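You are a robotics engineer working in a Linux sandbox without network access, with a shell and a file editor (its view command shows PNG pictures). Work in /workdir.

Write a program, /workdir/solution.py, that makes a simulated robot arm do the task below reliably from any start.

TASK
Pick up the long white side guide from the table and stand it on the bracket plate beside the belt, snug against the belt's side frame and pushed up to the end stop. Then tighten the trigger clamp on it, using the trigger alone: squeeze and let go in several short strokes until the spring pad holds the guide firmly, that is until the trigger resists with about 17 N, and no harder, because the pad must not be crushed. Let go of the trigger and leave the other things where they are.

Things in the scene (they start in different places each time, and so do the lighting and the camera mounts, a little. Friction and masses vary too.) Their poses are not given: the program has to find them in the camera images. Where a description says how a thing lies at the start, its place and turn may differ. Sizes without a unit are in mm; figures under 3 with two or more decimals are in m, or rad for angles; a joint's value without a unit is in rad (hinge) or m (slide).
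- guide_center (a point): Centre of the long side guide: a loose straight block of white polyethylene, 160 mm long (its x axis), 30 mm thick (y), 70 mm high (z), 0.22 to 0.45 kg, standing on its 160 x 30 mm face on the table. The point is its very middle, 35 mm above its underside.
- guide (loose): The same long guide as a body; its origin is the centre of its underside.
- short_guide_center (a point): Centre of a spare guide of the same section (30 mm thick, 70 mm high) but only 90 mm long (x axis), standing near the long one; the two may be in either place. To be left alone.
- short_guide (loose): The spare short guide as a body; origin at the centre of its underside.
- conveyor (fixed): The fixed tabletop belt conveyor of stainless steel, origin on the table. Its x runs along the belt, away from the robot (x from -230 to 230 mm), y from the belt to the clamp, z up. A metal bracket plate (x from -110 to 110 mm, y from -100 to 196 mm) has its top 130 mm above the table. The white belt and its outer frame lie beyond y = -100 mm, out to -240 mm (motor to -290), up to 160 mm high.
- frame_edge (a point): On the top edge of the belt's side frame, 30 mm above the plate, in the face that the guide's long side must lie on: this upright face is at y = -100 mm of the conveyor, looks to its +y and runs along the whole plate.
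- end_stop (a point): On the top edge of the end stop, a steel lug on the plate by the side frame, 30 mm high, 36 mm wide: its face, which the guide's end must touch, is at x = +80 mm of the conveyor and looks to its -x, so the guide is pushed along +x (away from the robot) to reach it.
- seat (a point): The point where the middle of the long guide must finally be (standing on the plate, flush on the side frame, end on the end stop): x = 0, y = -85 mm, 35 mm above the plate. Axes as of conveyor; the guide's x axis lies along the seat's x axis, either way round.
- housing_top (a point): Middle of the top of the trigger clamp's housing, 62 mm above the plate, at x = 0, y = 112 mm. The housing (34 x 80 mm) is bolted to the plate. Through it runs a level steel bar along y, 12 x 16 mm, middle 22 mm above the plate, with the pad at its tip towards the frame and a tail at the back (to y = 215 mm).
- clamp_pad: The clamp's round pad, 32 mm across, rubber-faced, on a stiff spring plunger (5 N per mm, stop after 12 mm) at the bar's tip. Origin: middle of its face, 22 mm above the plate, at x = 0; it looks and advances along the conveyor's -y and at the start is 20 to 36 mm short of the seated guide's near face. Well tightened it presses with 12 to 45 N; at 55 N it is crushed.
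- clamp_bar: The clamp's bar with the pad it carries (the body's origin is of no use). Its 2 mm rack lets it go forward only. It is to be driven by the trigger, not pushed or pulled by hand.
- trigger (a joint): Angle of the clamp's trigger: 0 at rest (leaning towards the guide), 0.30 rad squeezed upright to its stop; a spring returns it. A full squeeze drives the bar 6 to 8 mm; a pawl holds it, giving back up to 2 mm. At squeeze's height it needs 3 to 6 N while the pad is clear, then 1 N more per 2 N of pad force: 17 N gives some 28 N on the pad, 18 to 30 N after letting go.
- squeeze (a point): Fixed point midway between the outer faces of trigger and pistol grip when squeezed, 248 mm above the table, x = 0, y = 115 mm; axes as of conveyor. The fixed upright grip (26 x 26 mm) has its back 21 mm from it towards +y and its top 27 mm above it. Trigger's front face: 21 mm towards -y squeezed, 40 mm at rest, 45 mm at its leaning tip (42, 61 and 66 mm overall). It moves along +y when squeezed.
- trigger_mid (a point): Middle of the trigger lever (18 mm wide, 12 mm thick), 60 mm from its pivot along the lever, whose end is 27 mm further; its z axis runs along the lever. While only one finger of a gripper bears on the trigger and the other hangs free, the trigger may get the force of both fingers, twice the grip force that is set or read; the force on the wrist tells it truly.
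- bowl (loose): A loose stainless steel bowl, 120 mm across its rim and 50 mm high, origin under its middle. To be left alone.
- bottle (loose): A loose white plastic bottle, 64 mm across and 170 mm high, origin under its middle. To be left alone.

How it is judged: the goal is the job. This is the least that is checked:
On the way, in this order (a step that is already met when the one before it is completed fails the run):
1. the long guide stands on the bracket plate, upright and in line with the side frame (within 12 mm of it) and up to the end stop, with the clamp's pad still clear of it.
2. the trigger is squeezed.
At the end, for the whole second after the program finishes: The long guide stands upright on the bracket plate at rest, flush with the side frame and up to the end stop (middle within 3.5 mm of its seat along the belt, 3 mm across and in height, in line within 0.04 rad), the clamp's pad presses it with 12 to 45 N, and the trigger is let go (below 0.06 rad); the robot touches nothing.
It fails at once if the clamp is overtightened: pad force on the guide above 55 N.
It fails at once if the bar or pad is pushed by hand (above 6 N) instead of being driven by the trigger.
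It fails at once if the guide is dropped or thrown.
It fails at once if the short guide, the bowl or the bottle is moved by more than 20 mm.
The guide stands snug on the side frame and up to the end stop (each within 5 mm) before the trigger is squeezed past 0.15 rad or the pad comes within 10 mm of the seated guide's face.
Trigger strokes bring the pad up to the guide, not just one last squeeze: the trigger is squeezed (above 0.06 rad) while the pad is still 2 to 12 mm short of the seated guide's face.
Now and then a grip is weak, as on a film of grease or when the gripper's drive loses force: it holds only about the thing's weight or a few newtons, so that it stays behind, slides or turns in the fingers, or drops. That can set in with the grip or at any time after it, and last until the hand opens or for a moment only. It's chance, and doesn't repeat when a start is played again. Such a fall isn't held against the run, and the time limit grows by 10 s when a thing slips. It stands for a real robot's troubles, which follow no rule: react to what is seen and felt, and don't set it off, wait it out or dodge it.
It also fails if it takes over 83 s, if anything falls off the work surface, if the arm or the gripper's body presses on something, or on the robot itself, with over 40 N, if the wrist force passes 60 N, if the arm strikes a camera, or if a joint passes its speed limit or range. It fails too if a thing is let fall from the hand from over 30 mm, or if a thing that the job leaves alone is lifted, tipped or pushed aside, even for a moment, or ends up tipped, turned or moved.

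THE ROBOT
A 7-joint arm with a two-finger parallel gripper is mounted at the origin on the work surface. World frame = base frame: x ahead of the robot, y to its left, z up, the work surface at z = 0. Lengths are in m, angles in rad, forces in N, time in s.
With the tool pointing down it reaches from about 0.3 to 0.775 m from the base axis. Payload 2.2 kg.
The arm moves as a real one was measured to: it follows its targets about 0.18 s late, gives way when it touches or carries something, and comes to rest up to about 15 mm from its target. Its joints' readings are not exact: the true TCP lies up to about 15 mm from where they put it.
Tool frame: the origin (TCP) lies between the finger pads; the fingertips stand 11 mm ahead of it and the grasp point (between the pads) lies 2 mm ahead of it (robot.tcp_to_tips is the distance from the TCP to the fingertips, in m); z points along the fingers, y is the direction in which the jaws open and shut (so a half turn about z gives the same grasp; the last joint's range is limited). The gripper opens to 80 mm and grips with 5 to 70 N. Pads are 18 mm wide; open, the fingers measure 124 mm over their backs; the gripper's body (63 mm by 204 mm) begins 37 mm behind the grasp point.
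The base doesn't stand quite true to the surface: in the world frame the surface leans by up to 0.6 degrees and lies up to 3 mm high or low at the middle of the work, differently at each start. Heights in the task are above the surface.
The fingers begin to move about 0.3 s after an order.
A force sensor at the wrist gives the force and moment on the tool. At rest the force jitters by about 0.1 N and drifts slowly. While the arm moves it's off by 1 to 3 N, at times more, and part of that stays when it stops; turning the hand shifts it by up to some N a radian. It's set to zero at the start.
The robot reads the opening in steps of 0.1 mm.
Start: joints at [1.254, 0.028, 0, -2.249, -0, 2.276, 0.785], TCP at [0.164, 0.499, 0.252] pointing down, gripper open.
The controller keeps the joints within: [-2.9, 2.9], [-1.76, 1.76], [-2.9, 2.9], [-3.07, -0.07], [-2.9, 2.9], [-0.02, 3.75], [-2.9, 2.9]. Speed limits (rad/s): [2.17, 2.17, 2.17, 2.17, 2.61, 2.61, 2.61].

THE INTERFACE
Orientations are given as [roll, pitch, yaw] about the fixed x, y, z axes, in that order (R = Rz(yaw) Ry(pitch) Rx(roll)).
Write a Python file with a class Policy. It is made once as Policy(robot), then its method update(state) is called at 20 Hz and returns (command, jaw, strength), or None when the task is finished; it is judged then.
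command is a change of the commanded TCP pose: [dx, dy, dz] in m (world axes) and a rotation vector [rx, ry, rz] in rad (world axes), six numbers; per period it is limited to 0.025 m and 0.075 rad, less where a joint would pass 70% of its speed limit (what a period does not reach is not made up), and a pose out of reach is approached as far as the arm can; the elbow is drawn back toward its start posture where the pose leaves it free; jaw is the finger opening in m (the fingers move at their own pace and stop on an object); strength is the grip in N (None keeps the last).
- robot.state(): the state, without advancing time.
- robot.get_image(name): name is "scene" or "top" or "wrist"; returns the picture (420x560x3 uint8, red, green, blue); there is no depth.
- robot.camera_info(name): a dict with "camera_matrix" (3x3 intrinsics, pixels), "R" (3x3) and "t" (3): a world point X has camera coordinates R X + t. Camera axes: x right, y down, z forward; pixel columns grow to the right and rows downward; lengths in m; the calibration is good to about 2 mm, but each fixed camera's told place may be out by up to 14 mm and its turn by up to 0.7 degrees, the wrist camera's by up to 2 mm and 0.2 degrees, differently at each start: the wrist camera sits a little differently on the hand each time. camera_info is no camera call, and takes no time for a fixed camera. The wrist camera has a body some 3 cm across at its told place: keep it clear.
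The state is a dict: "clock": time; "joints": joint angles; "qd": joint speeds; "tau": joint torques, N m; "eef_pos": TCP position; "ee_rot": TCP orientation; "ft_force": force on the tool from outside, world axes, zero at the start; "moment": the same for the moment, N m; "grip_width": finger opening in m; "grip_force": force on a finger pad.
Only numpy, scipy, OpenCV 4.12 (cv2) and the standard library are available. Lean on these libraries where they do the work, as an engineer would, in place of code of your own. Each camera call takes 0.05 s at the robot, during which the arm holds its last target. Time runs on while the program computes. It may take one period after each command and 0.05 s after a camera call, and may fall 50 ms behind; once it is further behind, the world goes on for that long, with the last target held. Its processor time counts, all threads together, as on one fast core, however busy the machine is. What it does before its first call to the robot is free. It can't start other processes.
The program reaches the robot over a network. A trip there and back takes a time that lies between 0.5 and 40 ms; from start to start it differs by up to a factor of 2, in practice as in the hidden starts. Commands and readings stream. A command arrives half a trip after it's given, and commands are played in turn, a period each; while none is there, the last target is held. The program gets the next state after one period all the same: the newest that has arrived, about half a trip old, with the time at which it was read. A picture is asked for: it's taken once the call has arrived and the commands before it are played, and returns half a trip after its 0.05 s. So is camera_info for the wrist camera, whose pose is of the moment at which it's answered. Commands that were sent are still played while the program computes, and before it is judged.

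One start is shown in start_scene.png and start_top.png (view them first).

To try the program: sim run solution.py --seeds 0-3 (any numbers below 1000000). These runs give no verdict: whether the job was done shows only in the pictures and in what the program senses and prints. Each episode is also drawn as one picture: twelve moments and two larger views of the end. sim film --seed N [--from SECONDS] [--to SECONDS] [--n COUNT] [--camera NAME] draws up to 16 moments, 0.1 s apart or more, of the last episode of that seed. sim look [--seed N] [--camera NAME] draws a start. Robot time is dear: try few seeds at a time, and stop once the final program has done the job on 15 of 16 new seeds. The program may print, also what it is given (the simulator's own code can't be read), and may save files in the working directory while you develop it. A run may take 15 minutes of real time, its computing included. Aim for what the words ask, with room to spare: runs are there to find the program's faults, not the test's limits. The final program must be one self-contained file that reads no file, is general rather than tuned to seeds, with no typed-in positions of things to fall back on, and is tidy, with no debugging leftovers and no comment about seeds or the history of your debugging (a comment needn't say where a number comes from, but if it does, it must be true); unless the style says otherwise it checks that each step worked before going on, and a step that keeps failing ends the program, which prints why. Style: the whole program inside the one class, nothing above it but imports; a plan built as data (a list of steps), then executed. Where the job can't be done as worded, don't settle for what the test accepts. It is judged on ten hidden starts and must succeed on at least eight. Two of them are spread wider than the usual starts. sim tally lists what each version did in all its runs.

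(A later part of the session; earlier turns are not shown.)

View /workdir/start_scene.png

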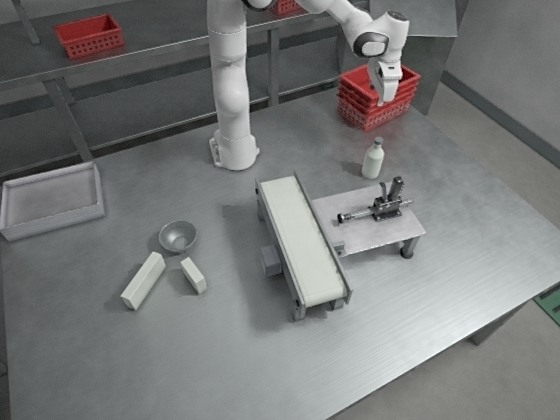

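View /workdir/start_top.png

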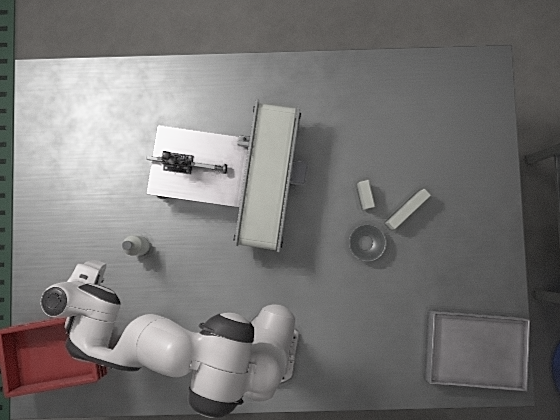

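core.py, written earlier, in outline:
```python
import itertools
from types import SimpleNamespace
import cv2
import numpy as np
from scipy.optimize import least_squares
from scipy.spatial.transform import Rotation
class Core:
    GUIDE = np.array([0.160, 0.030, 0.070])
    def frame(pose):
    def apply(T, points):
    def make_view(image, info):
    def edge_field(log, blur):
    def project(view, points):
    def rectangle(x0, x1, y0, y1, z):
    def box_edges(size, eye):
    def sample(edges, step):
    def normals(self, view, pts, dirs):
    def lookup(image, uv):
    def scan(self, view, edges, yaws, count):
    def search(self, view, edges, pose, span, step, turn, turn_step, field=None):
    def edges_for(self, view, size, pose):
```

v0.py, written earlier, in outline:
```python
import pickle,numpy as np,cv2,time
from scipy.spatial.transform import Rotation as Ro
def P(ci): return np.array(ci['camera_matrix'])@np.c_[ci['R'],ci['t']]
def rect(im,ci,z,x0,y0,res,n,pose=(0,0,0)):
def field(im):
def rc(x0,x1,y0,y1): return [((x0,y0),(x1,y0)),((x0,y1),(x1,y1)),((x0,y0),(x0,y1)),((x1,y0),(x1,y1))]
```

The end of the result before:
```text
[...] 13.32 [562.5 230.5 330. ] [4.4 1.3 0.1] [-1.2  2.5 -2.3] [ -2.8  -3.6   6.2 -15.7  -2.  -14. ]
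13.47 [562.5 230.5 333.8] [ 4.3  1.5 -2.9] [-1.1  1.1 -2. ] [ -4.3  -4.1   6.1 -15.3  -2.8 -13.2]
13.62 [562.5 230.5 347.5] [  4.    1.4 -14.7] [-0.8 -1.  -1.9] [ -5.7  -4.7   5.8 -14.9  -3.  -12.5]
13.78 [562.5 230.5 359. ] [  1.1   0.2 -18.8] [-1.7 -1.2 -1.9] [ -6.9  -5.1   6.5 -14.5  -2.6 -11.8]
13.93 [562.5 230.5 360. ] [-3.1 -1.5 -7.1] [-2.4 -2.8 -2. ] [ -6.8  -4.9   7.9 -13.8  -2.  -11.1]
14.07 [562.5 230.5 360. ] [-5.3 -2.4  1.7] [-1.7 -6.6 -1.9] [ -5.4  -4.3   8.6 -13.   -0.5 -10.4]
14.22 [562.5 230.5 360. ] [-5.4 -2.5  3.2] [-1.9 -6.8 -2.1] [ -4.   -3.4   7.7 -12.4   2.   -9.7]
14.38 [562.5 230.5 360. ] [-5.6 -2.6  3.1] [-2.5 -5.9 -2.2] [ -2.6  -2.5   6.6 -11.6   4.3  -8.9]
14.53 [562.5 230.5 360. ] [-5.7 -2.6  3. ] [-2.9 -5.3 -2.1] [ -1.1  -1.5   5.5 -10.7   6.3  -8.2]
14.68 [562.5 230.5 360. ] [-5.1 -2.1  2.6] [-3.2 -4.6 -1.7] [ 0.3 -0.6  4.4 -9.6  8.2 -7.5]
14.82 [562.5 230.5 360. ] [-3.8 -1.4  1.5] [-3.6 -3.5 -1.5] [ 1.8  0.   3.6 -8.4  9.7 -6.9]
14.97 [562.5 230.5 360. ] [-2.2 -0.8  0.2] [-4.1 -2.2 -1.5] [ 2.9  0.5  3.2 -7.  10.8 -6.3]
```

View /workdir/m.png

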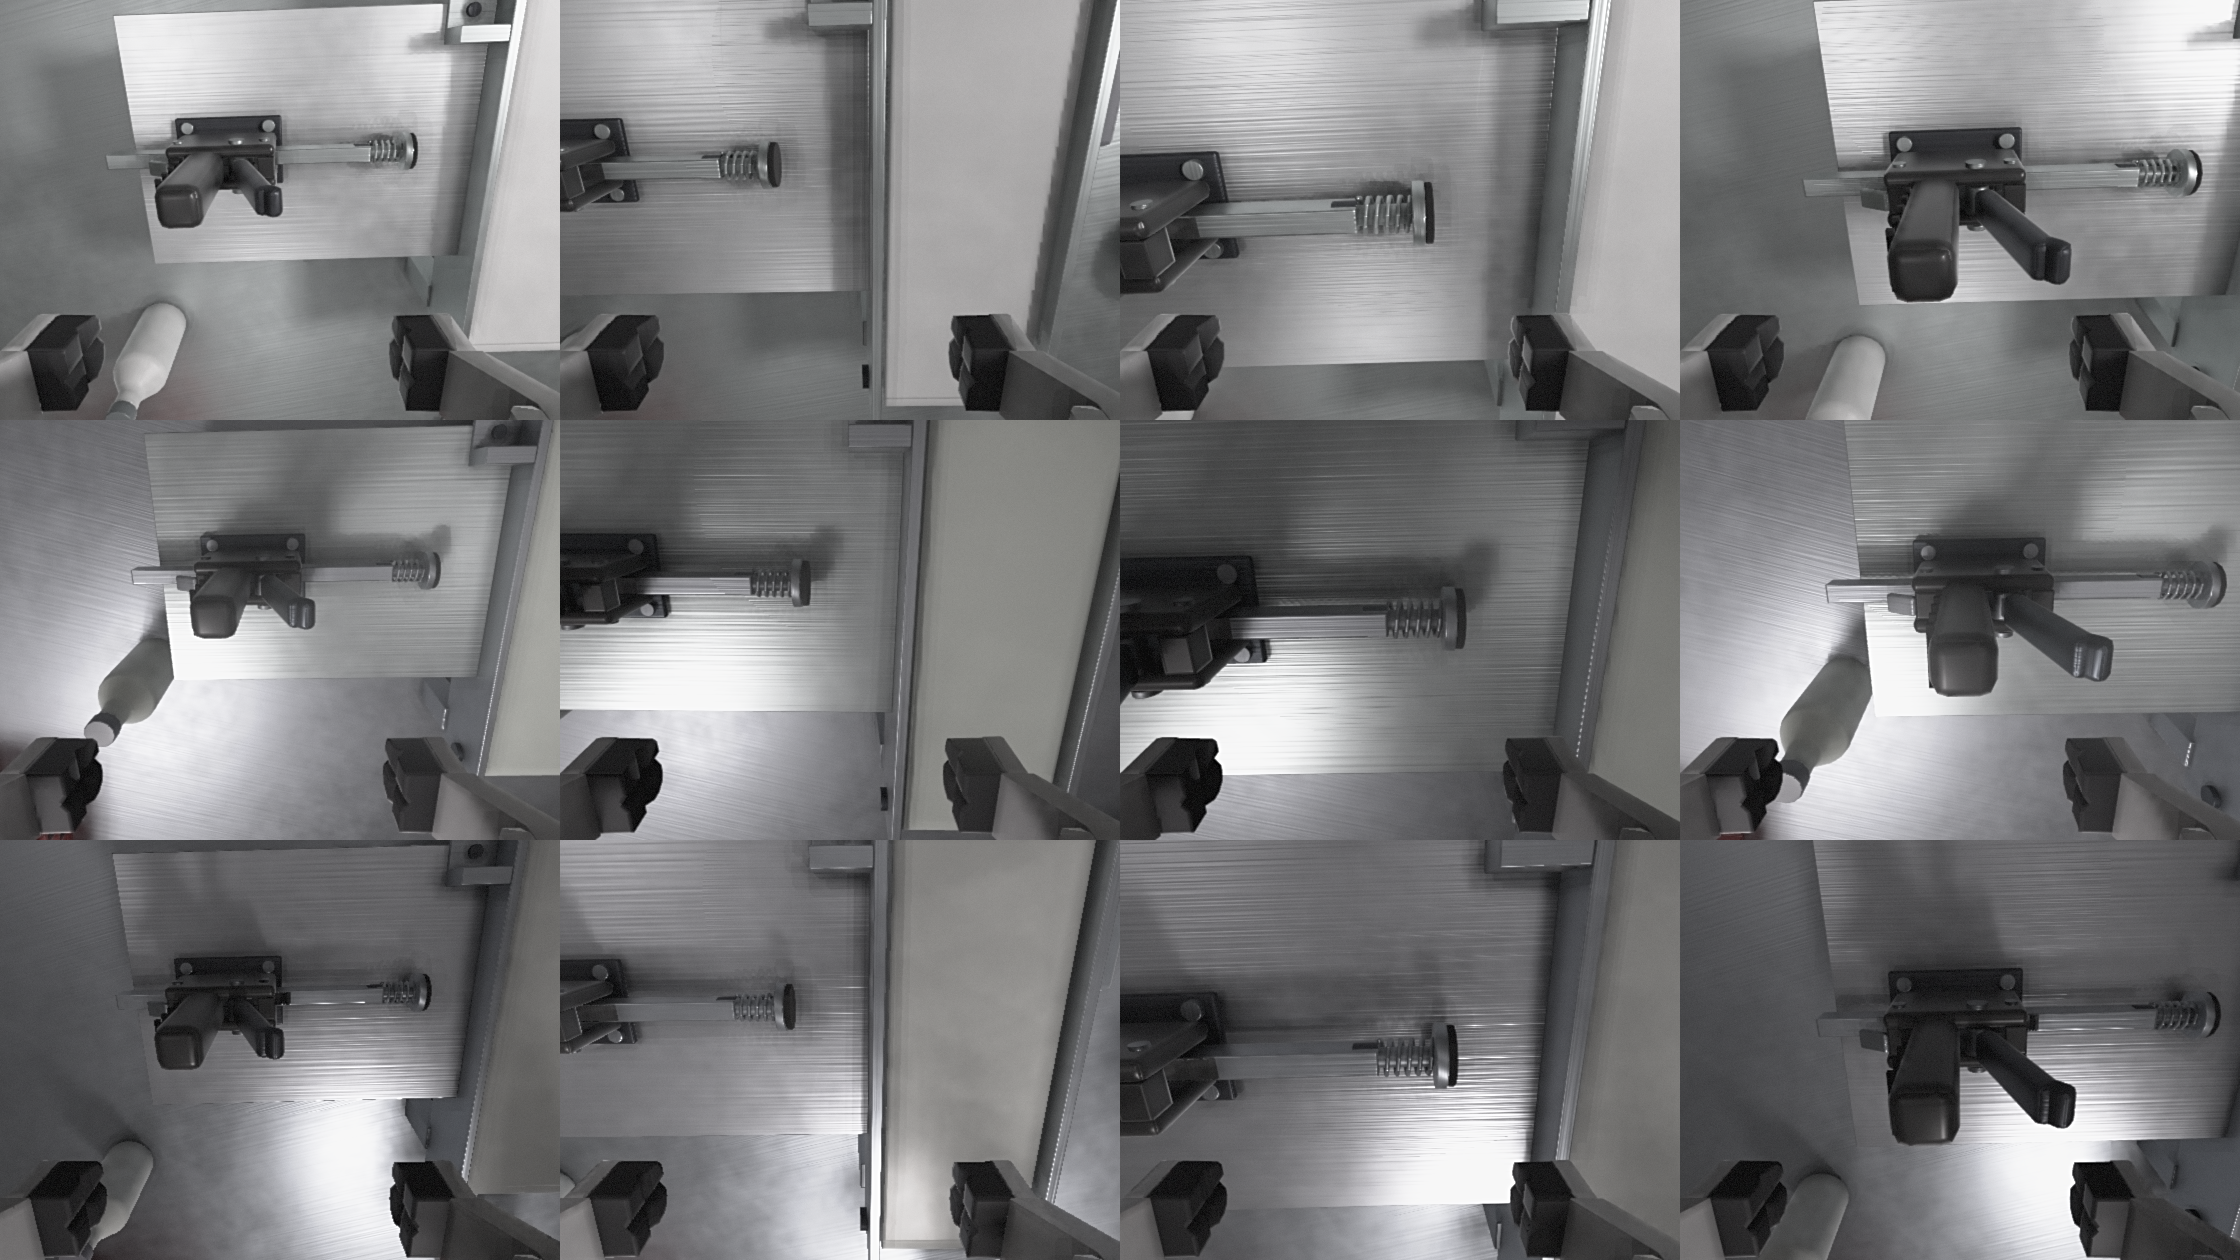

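```bash
cd /workdir; cat > a4.py <<'E'
import pickle,glob,numpy as np
from scipy.spatial.transform import Rotation as Ro
from scipy.optimize import least_squares
np.set_printoptions(precision=4,suppress=True,linewidth=170)
DH=[(0,.333,0),(0,0,-1),(0,.316,1),(.0825,0,1),(-.0825,.384,-1),(0,0,1),(.088,0,1)]
def fk(q):
    T=np.eye(4);Z=[];O=[]
    for (a,d,al),t in zip(DH,q):
        ca,sa=np.cos(al*np.pi/2),np.sin(al*np.pi/2);c,s=np.cos(t),np.sin(t)
        T=T@np.array([[c,-s,0,a],[s*ca,c*ca,-sa,-d*sa],[s*sa,c*sa,ca,d*ca],[0,0,0,1]]);Z.append(T[:3,2]);O.append(T[:3,3])
    return T,np.array(Z),np.array(O)
rows=[];A=[];B=[]
for f in sorted(glob.glob('data/p3_*')):
    log,shots,cp=pickle.load(open(f,'rb'))
    st=log[100][0];T,Z,O=fk(st['joints']);print(T[:3,:3].T@(st['eef_pos']-T[:3,3]))
    t=np.array([l[0]['clock'] for l in log]);q=np.array([l[0]['joints'] for l in log]);qd=np.array([l[0]['qd'] for l in log])
    sp=np.array([l[1]+l[3][:3] for l in log]);sr=[Ro.from_rotvec(l[3][3:])*Ro.from_rotvec(l[2]) for l in log]
    A=[];B=[];s=np.zeros(7)
    for i in range(8,len(log)-1):
        st=log[i][0];T,Z,O=fk(st['joints']);J=np.vstack([np.cross(Z,st['eef_pos']-O).T,Z.T])
        if t[i]-t[i-6]>.31: continue
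        e=np.r_[sp[i-2]-st['eef_pos'],(sr[i-2]*Ro.from_euler('xyz',st['ee_rot']).inv()).as_rotvec()]
        v=(q[i+1]-q[i-1])/(t[i+1]-t[i-1]);stuck=abs(v)<.012
        if stuck.sum()>3: continue
        W=np.diag([1,1,1,.3,.3,.3]);N=np.eye(6)
        if stuck.any(): Js=W@J[:,stuck];N=N-Js@np.linalg.pinv(Js)
        A.append(N@W@np.c_[J*np.sign(v),J*v,J]);B.append(N@W@e)
    A=np.vstack(A);B=np.hstack(B);x=np.linalg.solve(A.T@A+1e-3*np.eye(21),A.T@B);print(x.reshape(3,7),np.std(A@x-B),np.std(B))
import cv2
E
python3 a4.py
cat >> core.py <<'E'

    def refine(self, view, edges, pose, reach=(5, 3, 2), tilt=0.012, height=0.01):
        """Least-squares fit of a pose to the nearest image edges; returns (share of points that fit, pose)."""
        pts, dirs, ids = self.sample(edges, 0.003)
        start = np.r_[pose[:4], 0, 0]
        pose = start.copy()
        smooth = cv2.GaussianBlur(view.log, (0, 0), 0.7)
        for r in reach:
            T = self.frame(pose)
            world = self.apply(T, pts)
            uv, n = self.project(view, world), self.normals(view, world, dirs @ T[:3, :3].T)
            seen = (uv > r + 2).all(1) & (uv < np.array(smooth.shape[1::-1]) - r - 3).all(1)
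            s = np.arange(-r - 1, r + 1.01, 0.25)
            profile = self.lookup(smooth, uv[:, None] + s[:, None] * n[:, None])
            slope = profile[:, 4:] - profile[:, :-4]
            s = s[2:-2]
            # average along each edge so that the brushed texture counts for little
            for k in np.unique(ids):
                slope[ids == k] = cv2.blur(slope[ids == k], (1, 3))
            strength = np.linalg.norm(slope, axis=2) * np.exp(-0.5 * (s / (1.2 * r)) ** 2)
            best = strength.argmax(1)
            peak = strength.max(1)
            good = seen & (peak > 0.02) & (abs(s[best]) < r + 0.4)
            found, weight = (uv + s[best, None] * n)[good], np.sqrt(np.minimum(peak[good] / 0.08, 1))
            def misfit(p):
                off = self.project(view, self.apply(self.frame(p), pts[good])) - found
                return weight * np.einsum("ij,ij->i", off, n[good])
            def residual(p):
                m=misfit(p)
                return np.r_[np.sign(m)*np.sqrt(np.log1p((m/0.7)**2))*0.7, 2*(p - start)[2:] / [height, 1, tilt, tilt]]
            pose = least_squares(residual, pose, x_scale=[1, 1, 1, 10, 10, 10], method="lm", max_nfev=60).x
        self.dbg=(ids[good],misfit(pose)/weight)
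        return np.sum(abs(misfit(pose)) < 1) / max(seen.sum(), 1), pose
E
cat > t2.py <<'E'
from core import *
import pickle,time,glob
from v0 import rect
np.set_printoptions(precision=4,suppress=True,linewidth=170)
c=Core();tiles=[]
M=c.rectangle(-.11,.11,-.1,.196,.13)+[((.08,-.1,.16),(.08,-.064,.16)),((-.2,-.1,.16),(.2,-.1,.16))]+c.rectangle(-.013,.013,.11,.136,.275)[2:]
for f in sorted(glob.glob('data/p3_*')):
    log,shots,cp=pickle.load(open(f,'rb'))
    row=[]
    for k in (1,2,4):
        v=c.make_view(*shots[k][1:3])
        a,p=c.search(v,M,cp,.03,.002,.04,.01);b,p=c.refine(v,M,p);print(k,a,b,p,p[:4]-cp)
        if k!=2: row.append(c.draw(v,M,p,k=2))
    tiles.append(np.hstack(row))
cv2.imwrite('m.png',np.vstack(tiles[:2])[...,::-1])
E
python3 t2.py
```

View /workdir/m.png

```text
[-0.     -0.      0.2082]
[[ 0.0033  0.0071  0.0008  0.0095  0.0131  0.012   0.0182]
 [ 0.0621  0.1695  0.1224  0.1593  0.0686  0.159   0.1112]
 [-0.0311 -0.0098  0.0293  0.0013  0.0068 -0.0105  0.0002]] 0.0023175880417060078 0.011489166235367313
[-0.     -0.      0.2082]
[[ 0.0015  0.0022 -0.0001 -0.0014  0.0187  0.0027  0.024 ]
 [ 0.0755  0.1542  0.136   0.1628  0.0414  0.1639  0.0939]
 [-0.0001 -0.0043 -0.0015  0.0063  0.003  -0.0148  0.0008]] 0.0026670109822519456 0.010821058512450755
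[-0.     -0.      0.2082]
[[ 0.0036  0.0067  0.0001  0.008   0.0117  0.01    0.0188]
 [ 0.063   0.164   0.1238  0.1584  0.0762  0.1706  0.1092]
 [-0.0347 -0.009   0.0326  0.001   0.0071 -0.0108 -0.0006]] 0.0023733916712969398 0.011608702322429564
1 0.4241551680338187 0.6184486373165619 [ 0.5464  0.1379  0.0058 -0.1969  0.0183 -0.0085] [ 0.0094 -0.0201  0.0058  0.0131]
2 0.41466691545996964 0.974169741697417 [ 0.536   0.1291 -0.0025 -0.1835 -0.0004  0.0015] [-0.001  -0.0289 -0.0025  0.0265]
4 0.3104077066307497 0.6838709677419355 [ 0.5451  0.1451  0.0014 -0.1801 -0.0049 -0.0196] [ 0.0081 -0.0129  0.0014  0.0299]
1 0.3731319617284447 0.7949790794979079 [ 0.5702  0.2314 -0.0007  0.2777  0.0055  0.0022] [ 0.0212 -0.0256 -0.0007  0.0077]
2 0.33789944244442066 0.9182156133828996 [0.5693 0.2272 0.0029 0.2758 0.0075 0.0039] [ 0.0203 -0.0298  0.0029  0.0058]
4 0.21161919150062405 0.9625668449197861 [ 0.5739  0.2314  0.0057  0.2782 -0.0013 -0.0036] [ 0.0249 -0.0256  0.0057  0.0082]
1 0.3789399591263373 0.8042105263157895 [ 0.5525  0.1157 -0.0004 -0.2434 -0.0202 -0.0398] [ 0.0165 -0.0153 -0.0004  0.0166]
2 0.43352593039954934 0.9210526315789473 [ 0.5375  0.1138  0.0025 -0.2435  0.0086  0.0002] [ 0.0015 -0.0172  0.0025  0.0165]
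4 0.20841807934383927 0.74 [ 0.5399  0.1195 -0.0004 -0.2299 -0.0116 -0.015 ] [ 0.0039 -0.0115 -0.0004  0.0301]
```

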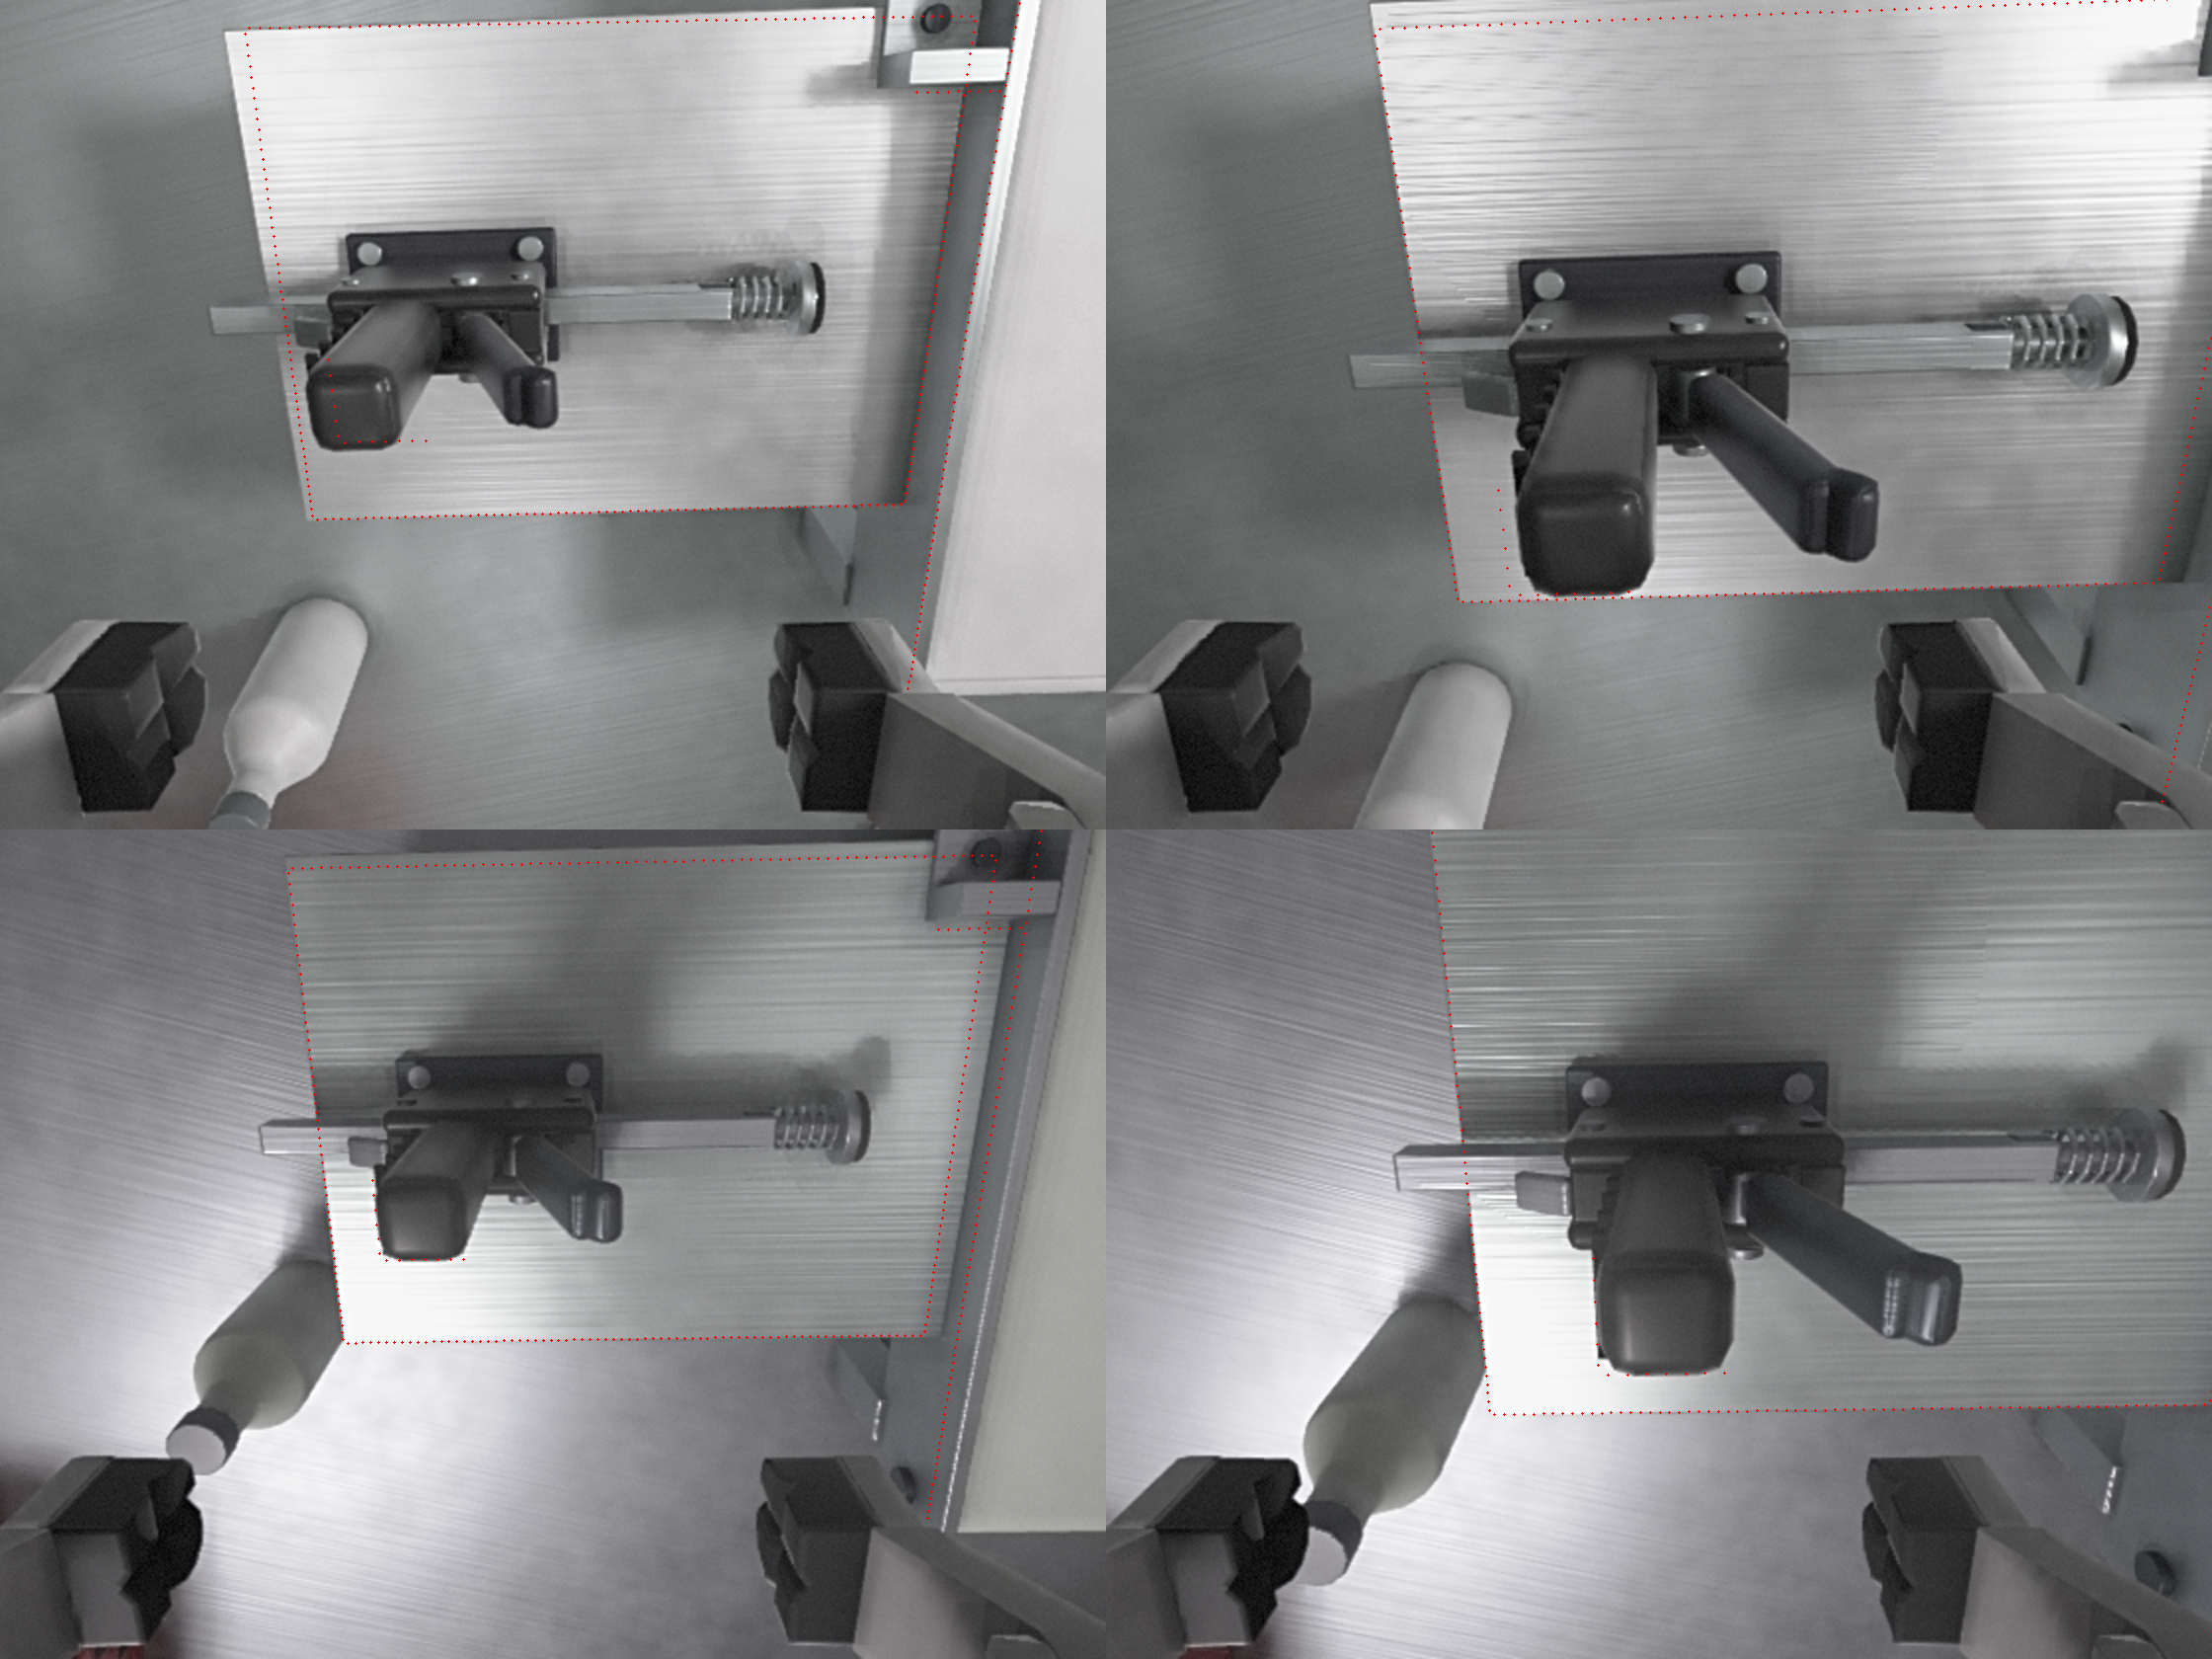

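```bash
cd /workdir; cat > t2.py <<'E'
from core import *
import pickle,time,glob
from v0 import rect
np.set_printoptions(precision=4,suppress=True,linewidth=170)
c=Core();tiles=[]
M=[((-.11,-.1,.13),(-.11,.196,.13)),((.11,-.05,.13),(.11,.196,.13)),((-.11,.196,.13),(.11,.196,.13)),((-.11,-.1,.13),(.075,-.1,.13)),((.08,-.1,.16),(.08,-.064,.16))]
R=[]
for f in sorted(glob.glob('data/p3_*')):
    log,shots,cp=pickle.load(open(f,'rb'))
    row=[]
    for k in (1,2,4,5):
        v=c.make_view(*shots[k][1:3]);F=c.edge_field(v.log,1.5)
        a,p=max((c.search(v,M,cp+[0,0,z,0],.036,.002,.04,.01,F) for z in np.arange(-.016,.017,.004)),key=lambda x:x[0]);b,p=c.refine(v,M,p,height=.03);print(k,a,b,p,p[:4]-cp)
        if k in(1,5): row.append(c.draw(v,M,p,k=2))
        R.append((shots[k],p))
    tiles.append(np.hstack(row))
pickle.dump(R,open('data/fits.pkl','wb'))
cv2.imwrite('m.png',np.vstack(tiles[:3])[...,::-1])
E
python3 t2.py
```

View /workdir/m.png

```text
1 0.8292799727915532 0.9750778816199377 [ 0.5508  0.1388  0.0121 -0.1801 -0.0094 -0.0265] [ 0.0138 -0.0192  0.0121  0.0299]
2 0.5120430249131328 0.9541284403669725 [ 0.5317  0.1373 -0.0119 -0.1794 -0.0087  0.0062] [-0.0053 -0.0207 -0.0119  0.0306]
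4 0.602540386600747 0.7830188679245284 [ 0.5362  0.1518 -0.0146 -0.1798 -0.0068 -0.025 ] [-0.0008 -0.0062 -0.0146  0.0302]
5 0.6305166683999286 0.75 [ 0.5376  0.1525 -0.0169 -0.1875  0.0042 -0.0119] [ 0.0006 -0.0055 -0.0169  0.0225]
1 0.829101129646391 0.9847560975609756 [ 0.5769  0.2286  0.0097  0.2812 -0.0096 -0.0113] [ 0.0279 -0.0284  0.0097  0.0112]
2 0.42828969128395183 0.9137931034482759 [ 0.5595  0.2206 -0.0168  0.2805 -0.0045 -0.0006] [ 0.0105 -0.0364 -0.0168  0.0105]
4 0.4224836125984528 0.8274647887323944 [ 0.5604  0.2327 -0.0148  0.2813 -0.0067  0.0004] [ 0.0114 -0.0243 -0.0148  0.0113]
5 0.45426745562292803 0.9842105263157894 [ 0.5776  0.2309  0.0096  0.2777 -0.0031 -0.0039] [ 0.0286 -0.0261  0.0096  0.0077]
1 0.6539977331784826 0.9451219512195121 [ 0.5478  0.1128  0.0127 -0.2403  0.0007 -0.0233] [ 0.0118 -0.0182  0.0127  0.0197]
2 0.4657554371879051 0.9585253456221198 [ 0.529   0.1117 -0.0115 -0.2421  0.0054 -0.0086] [-0.007  -0.0193 -0.0115  0.0179]
4 0.39030027307785153 0.8801369863013698 [ 0.5392  0.12   -0.0013 -0.2298 -0.0133 -0.007 ] [ 0.0032 -0.011  -0.0013  0.0302]
5 0.4504967283168742 0.8231046931407943 [ 0.5436  0.1156  0.006  -0.2258 -0.0167  0.0048] [ 0.0076 -0.0154  0.006   0.0342]
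```

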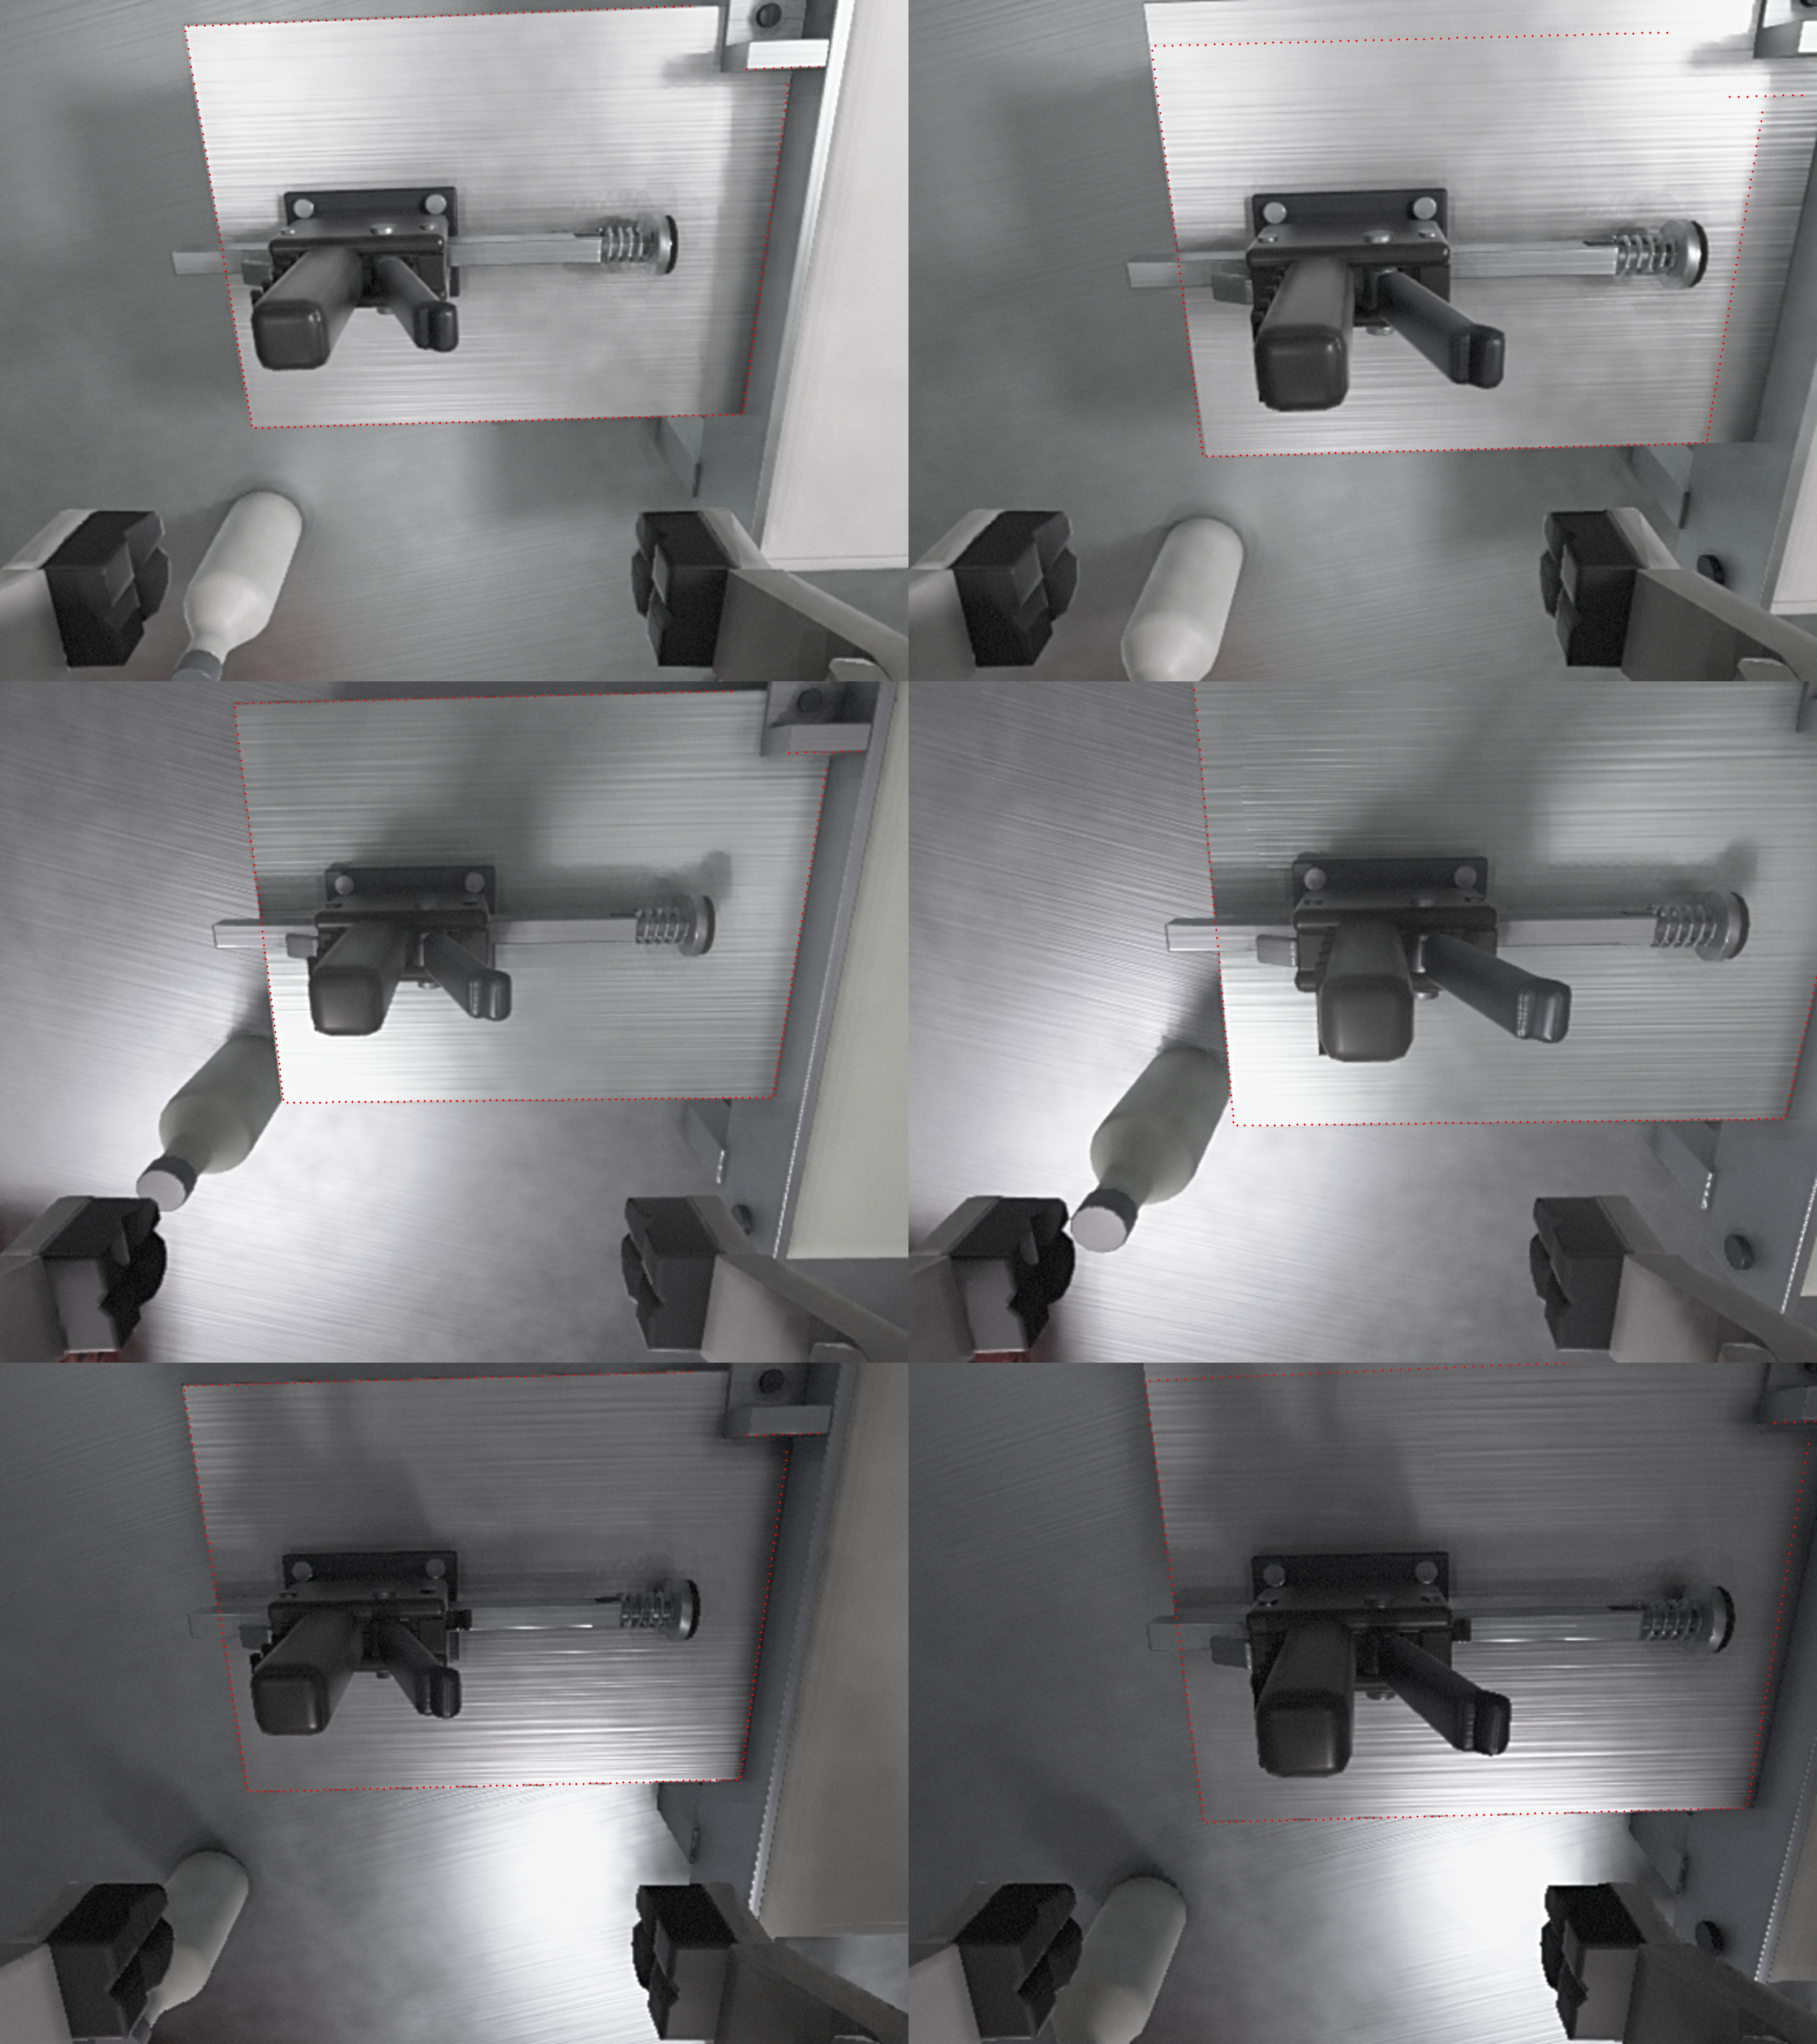

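```bash
cd /workdir; cat > t3.py <<'E'
from core import *
import pickle,glob
c=Core();R=pickle.load(open('data/fits.pkl','rb'))
def rect(v,p,z,x0,x1,y0,y1,res):
    H=v.P@c.frame(p)@np.array([[0,-res,x1],[-res,0,y1],[0,0,z],[0,0,1]])
    im=cv2.warpPerspective(v.image,H,(int((y1-y0)/res),int((x1-x0)/res)),flags=cv2.INTER_CUBIC|cv2.WARP_INVERSE_MAP)
    im=np.clip(255*(im/255.)**.7,0,255).astype(np.uint8)
    for y in np.arange(np.ceil(y0*100),y1*100):
        u=int(round((y1-y/100)/res));im[::4,u:u+1]=(255,0,0);cv2.putText(im,str(int(y*10)),(u+1,10),0,.35,(255,255,0))
    for x in np.arange(np.ceil(x0*100),x1*100):
        u=int(round((x1-x/100)/res));im[u:u+1,::4]=(255,0,0);cv2.putText(im,str(int(x*10)),(0,u-1),0,.35,(255,255,0))
    return im
rows=[]
for i in (0,4):
    p=R[i][1]
    v=c.make_view(*R[i][0][1:3]);v2=c.make_view(*R[i+1][0][1:3])
    rows.append(np.hstack([rect(v,p,.135,-.05,.05,.05,.17,.0002),rect(v,p,.275,-.05,.05,.05,.15,.0002),rect(v,p,.155,-.05,.05,-.15,-.09,.0002),rect(v2,p,.155,-.05,.05,-.25,-.09,.0002)]))
cv2.imwrite('m.png',np.vstack(rows)[...,::-1])
E
python3 t3.py
```

View /workdir/m.png

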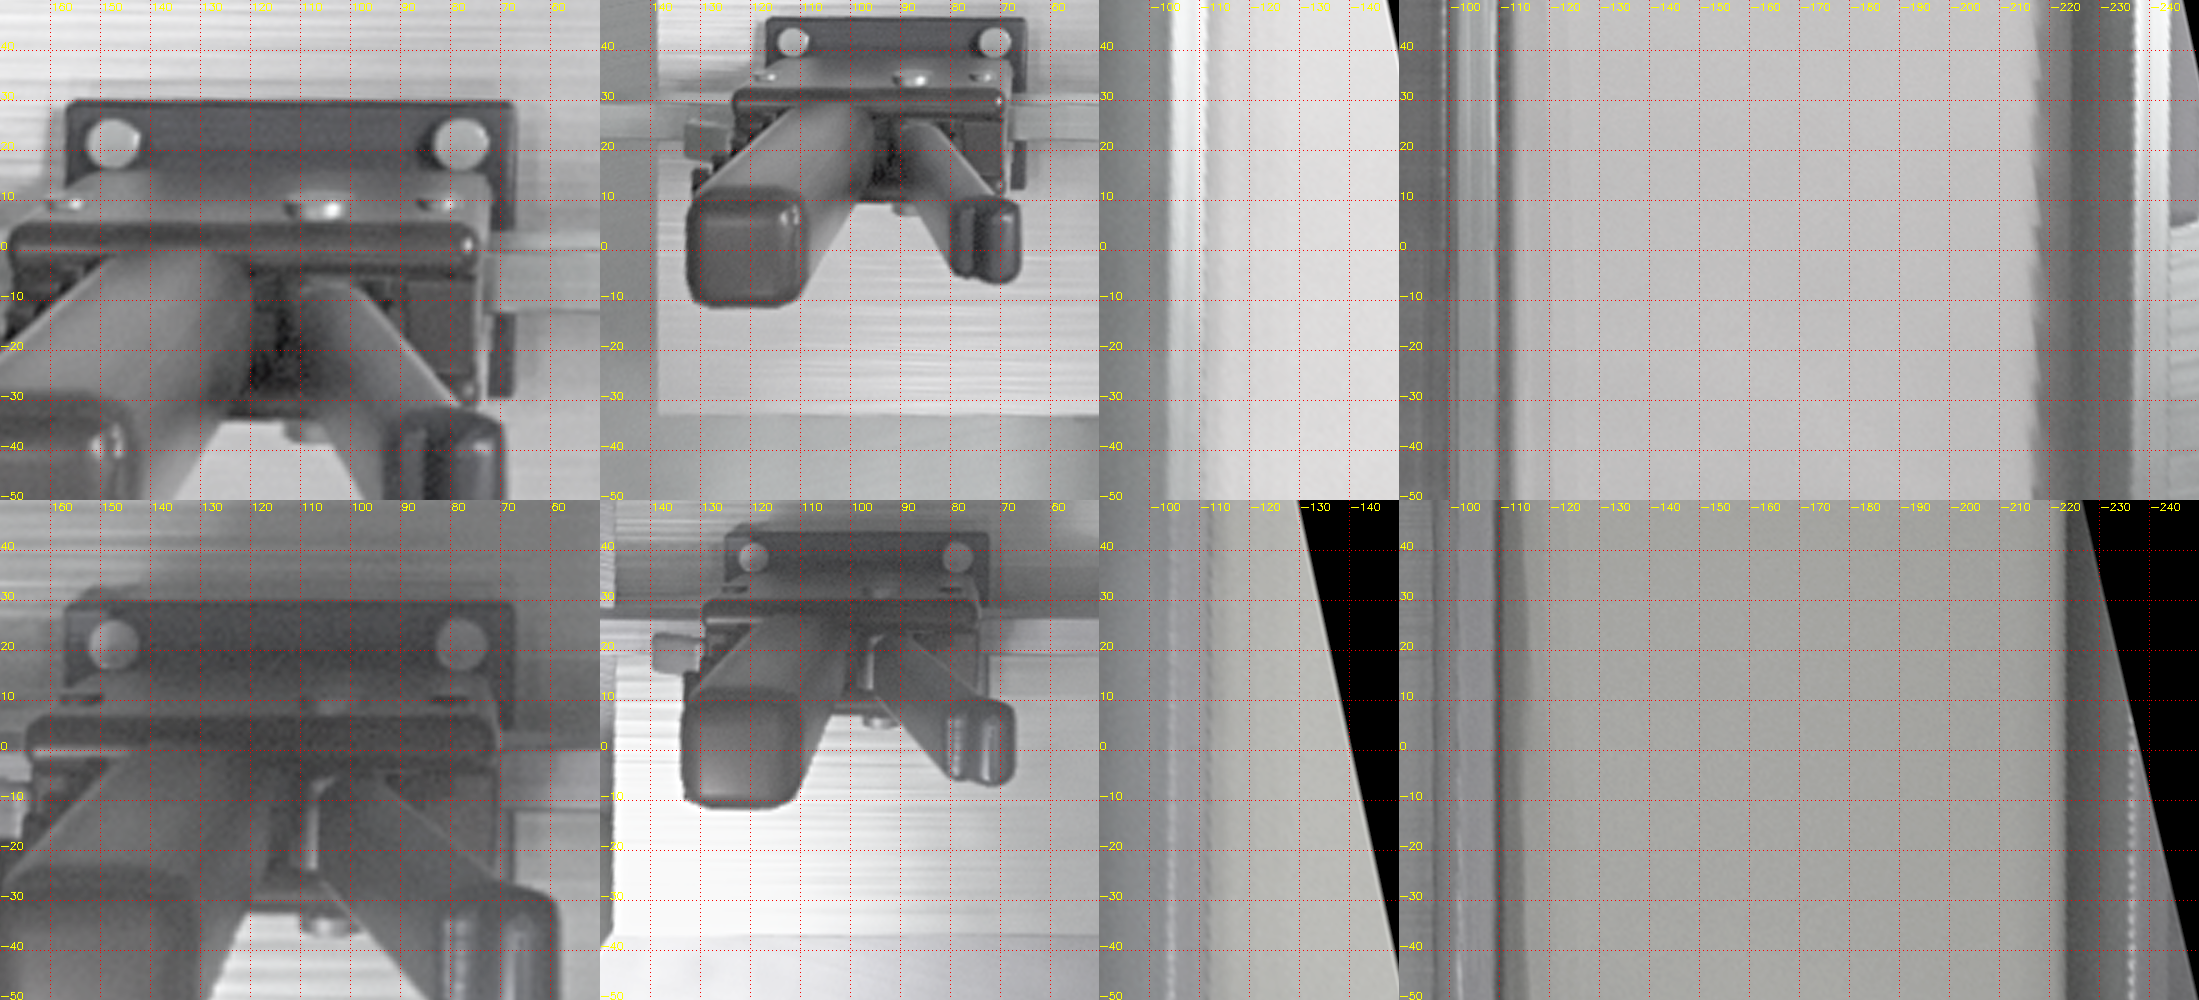

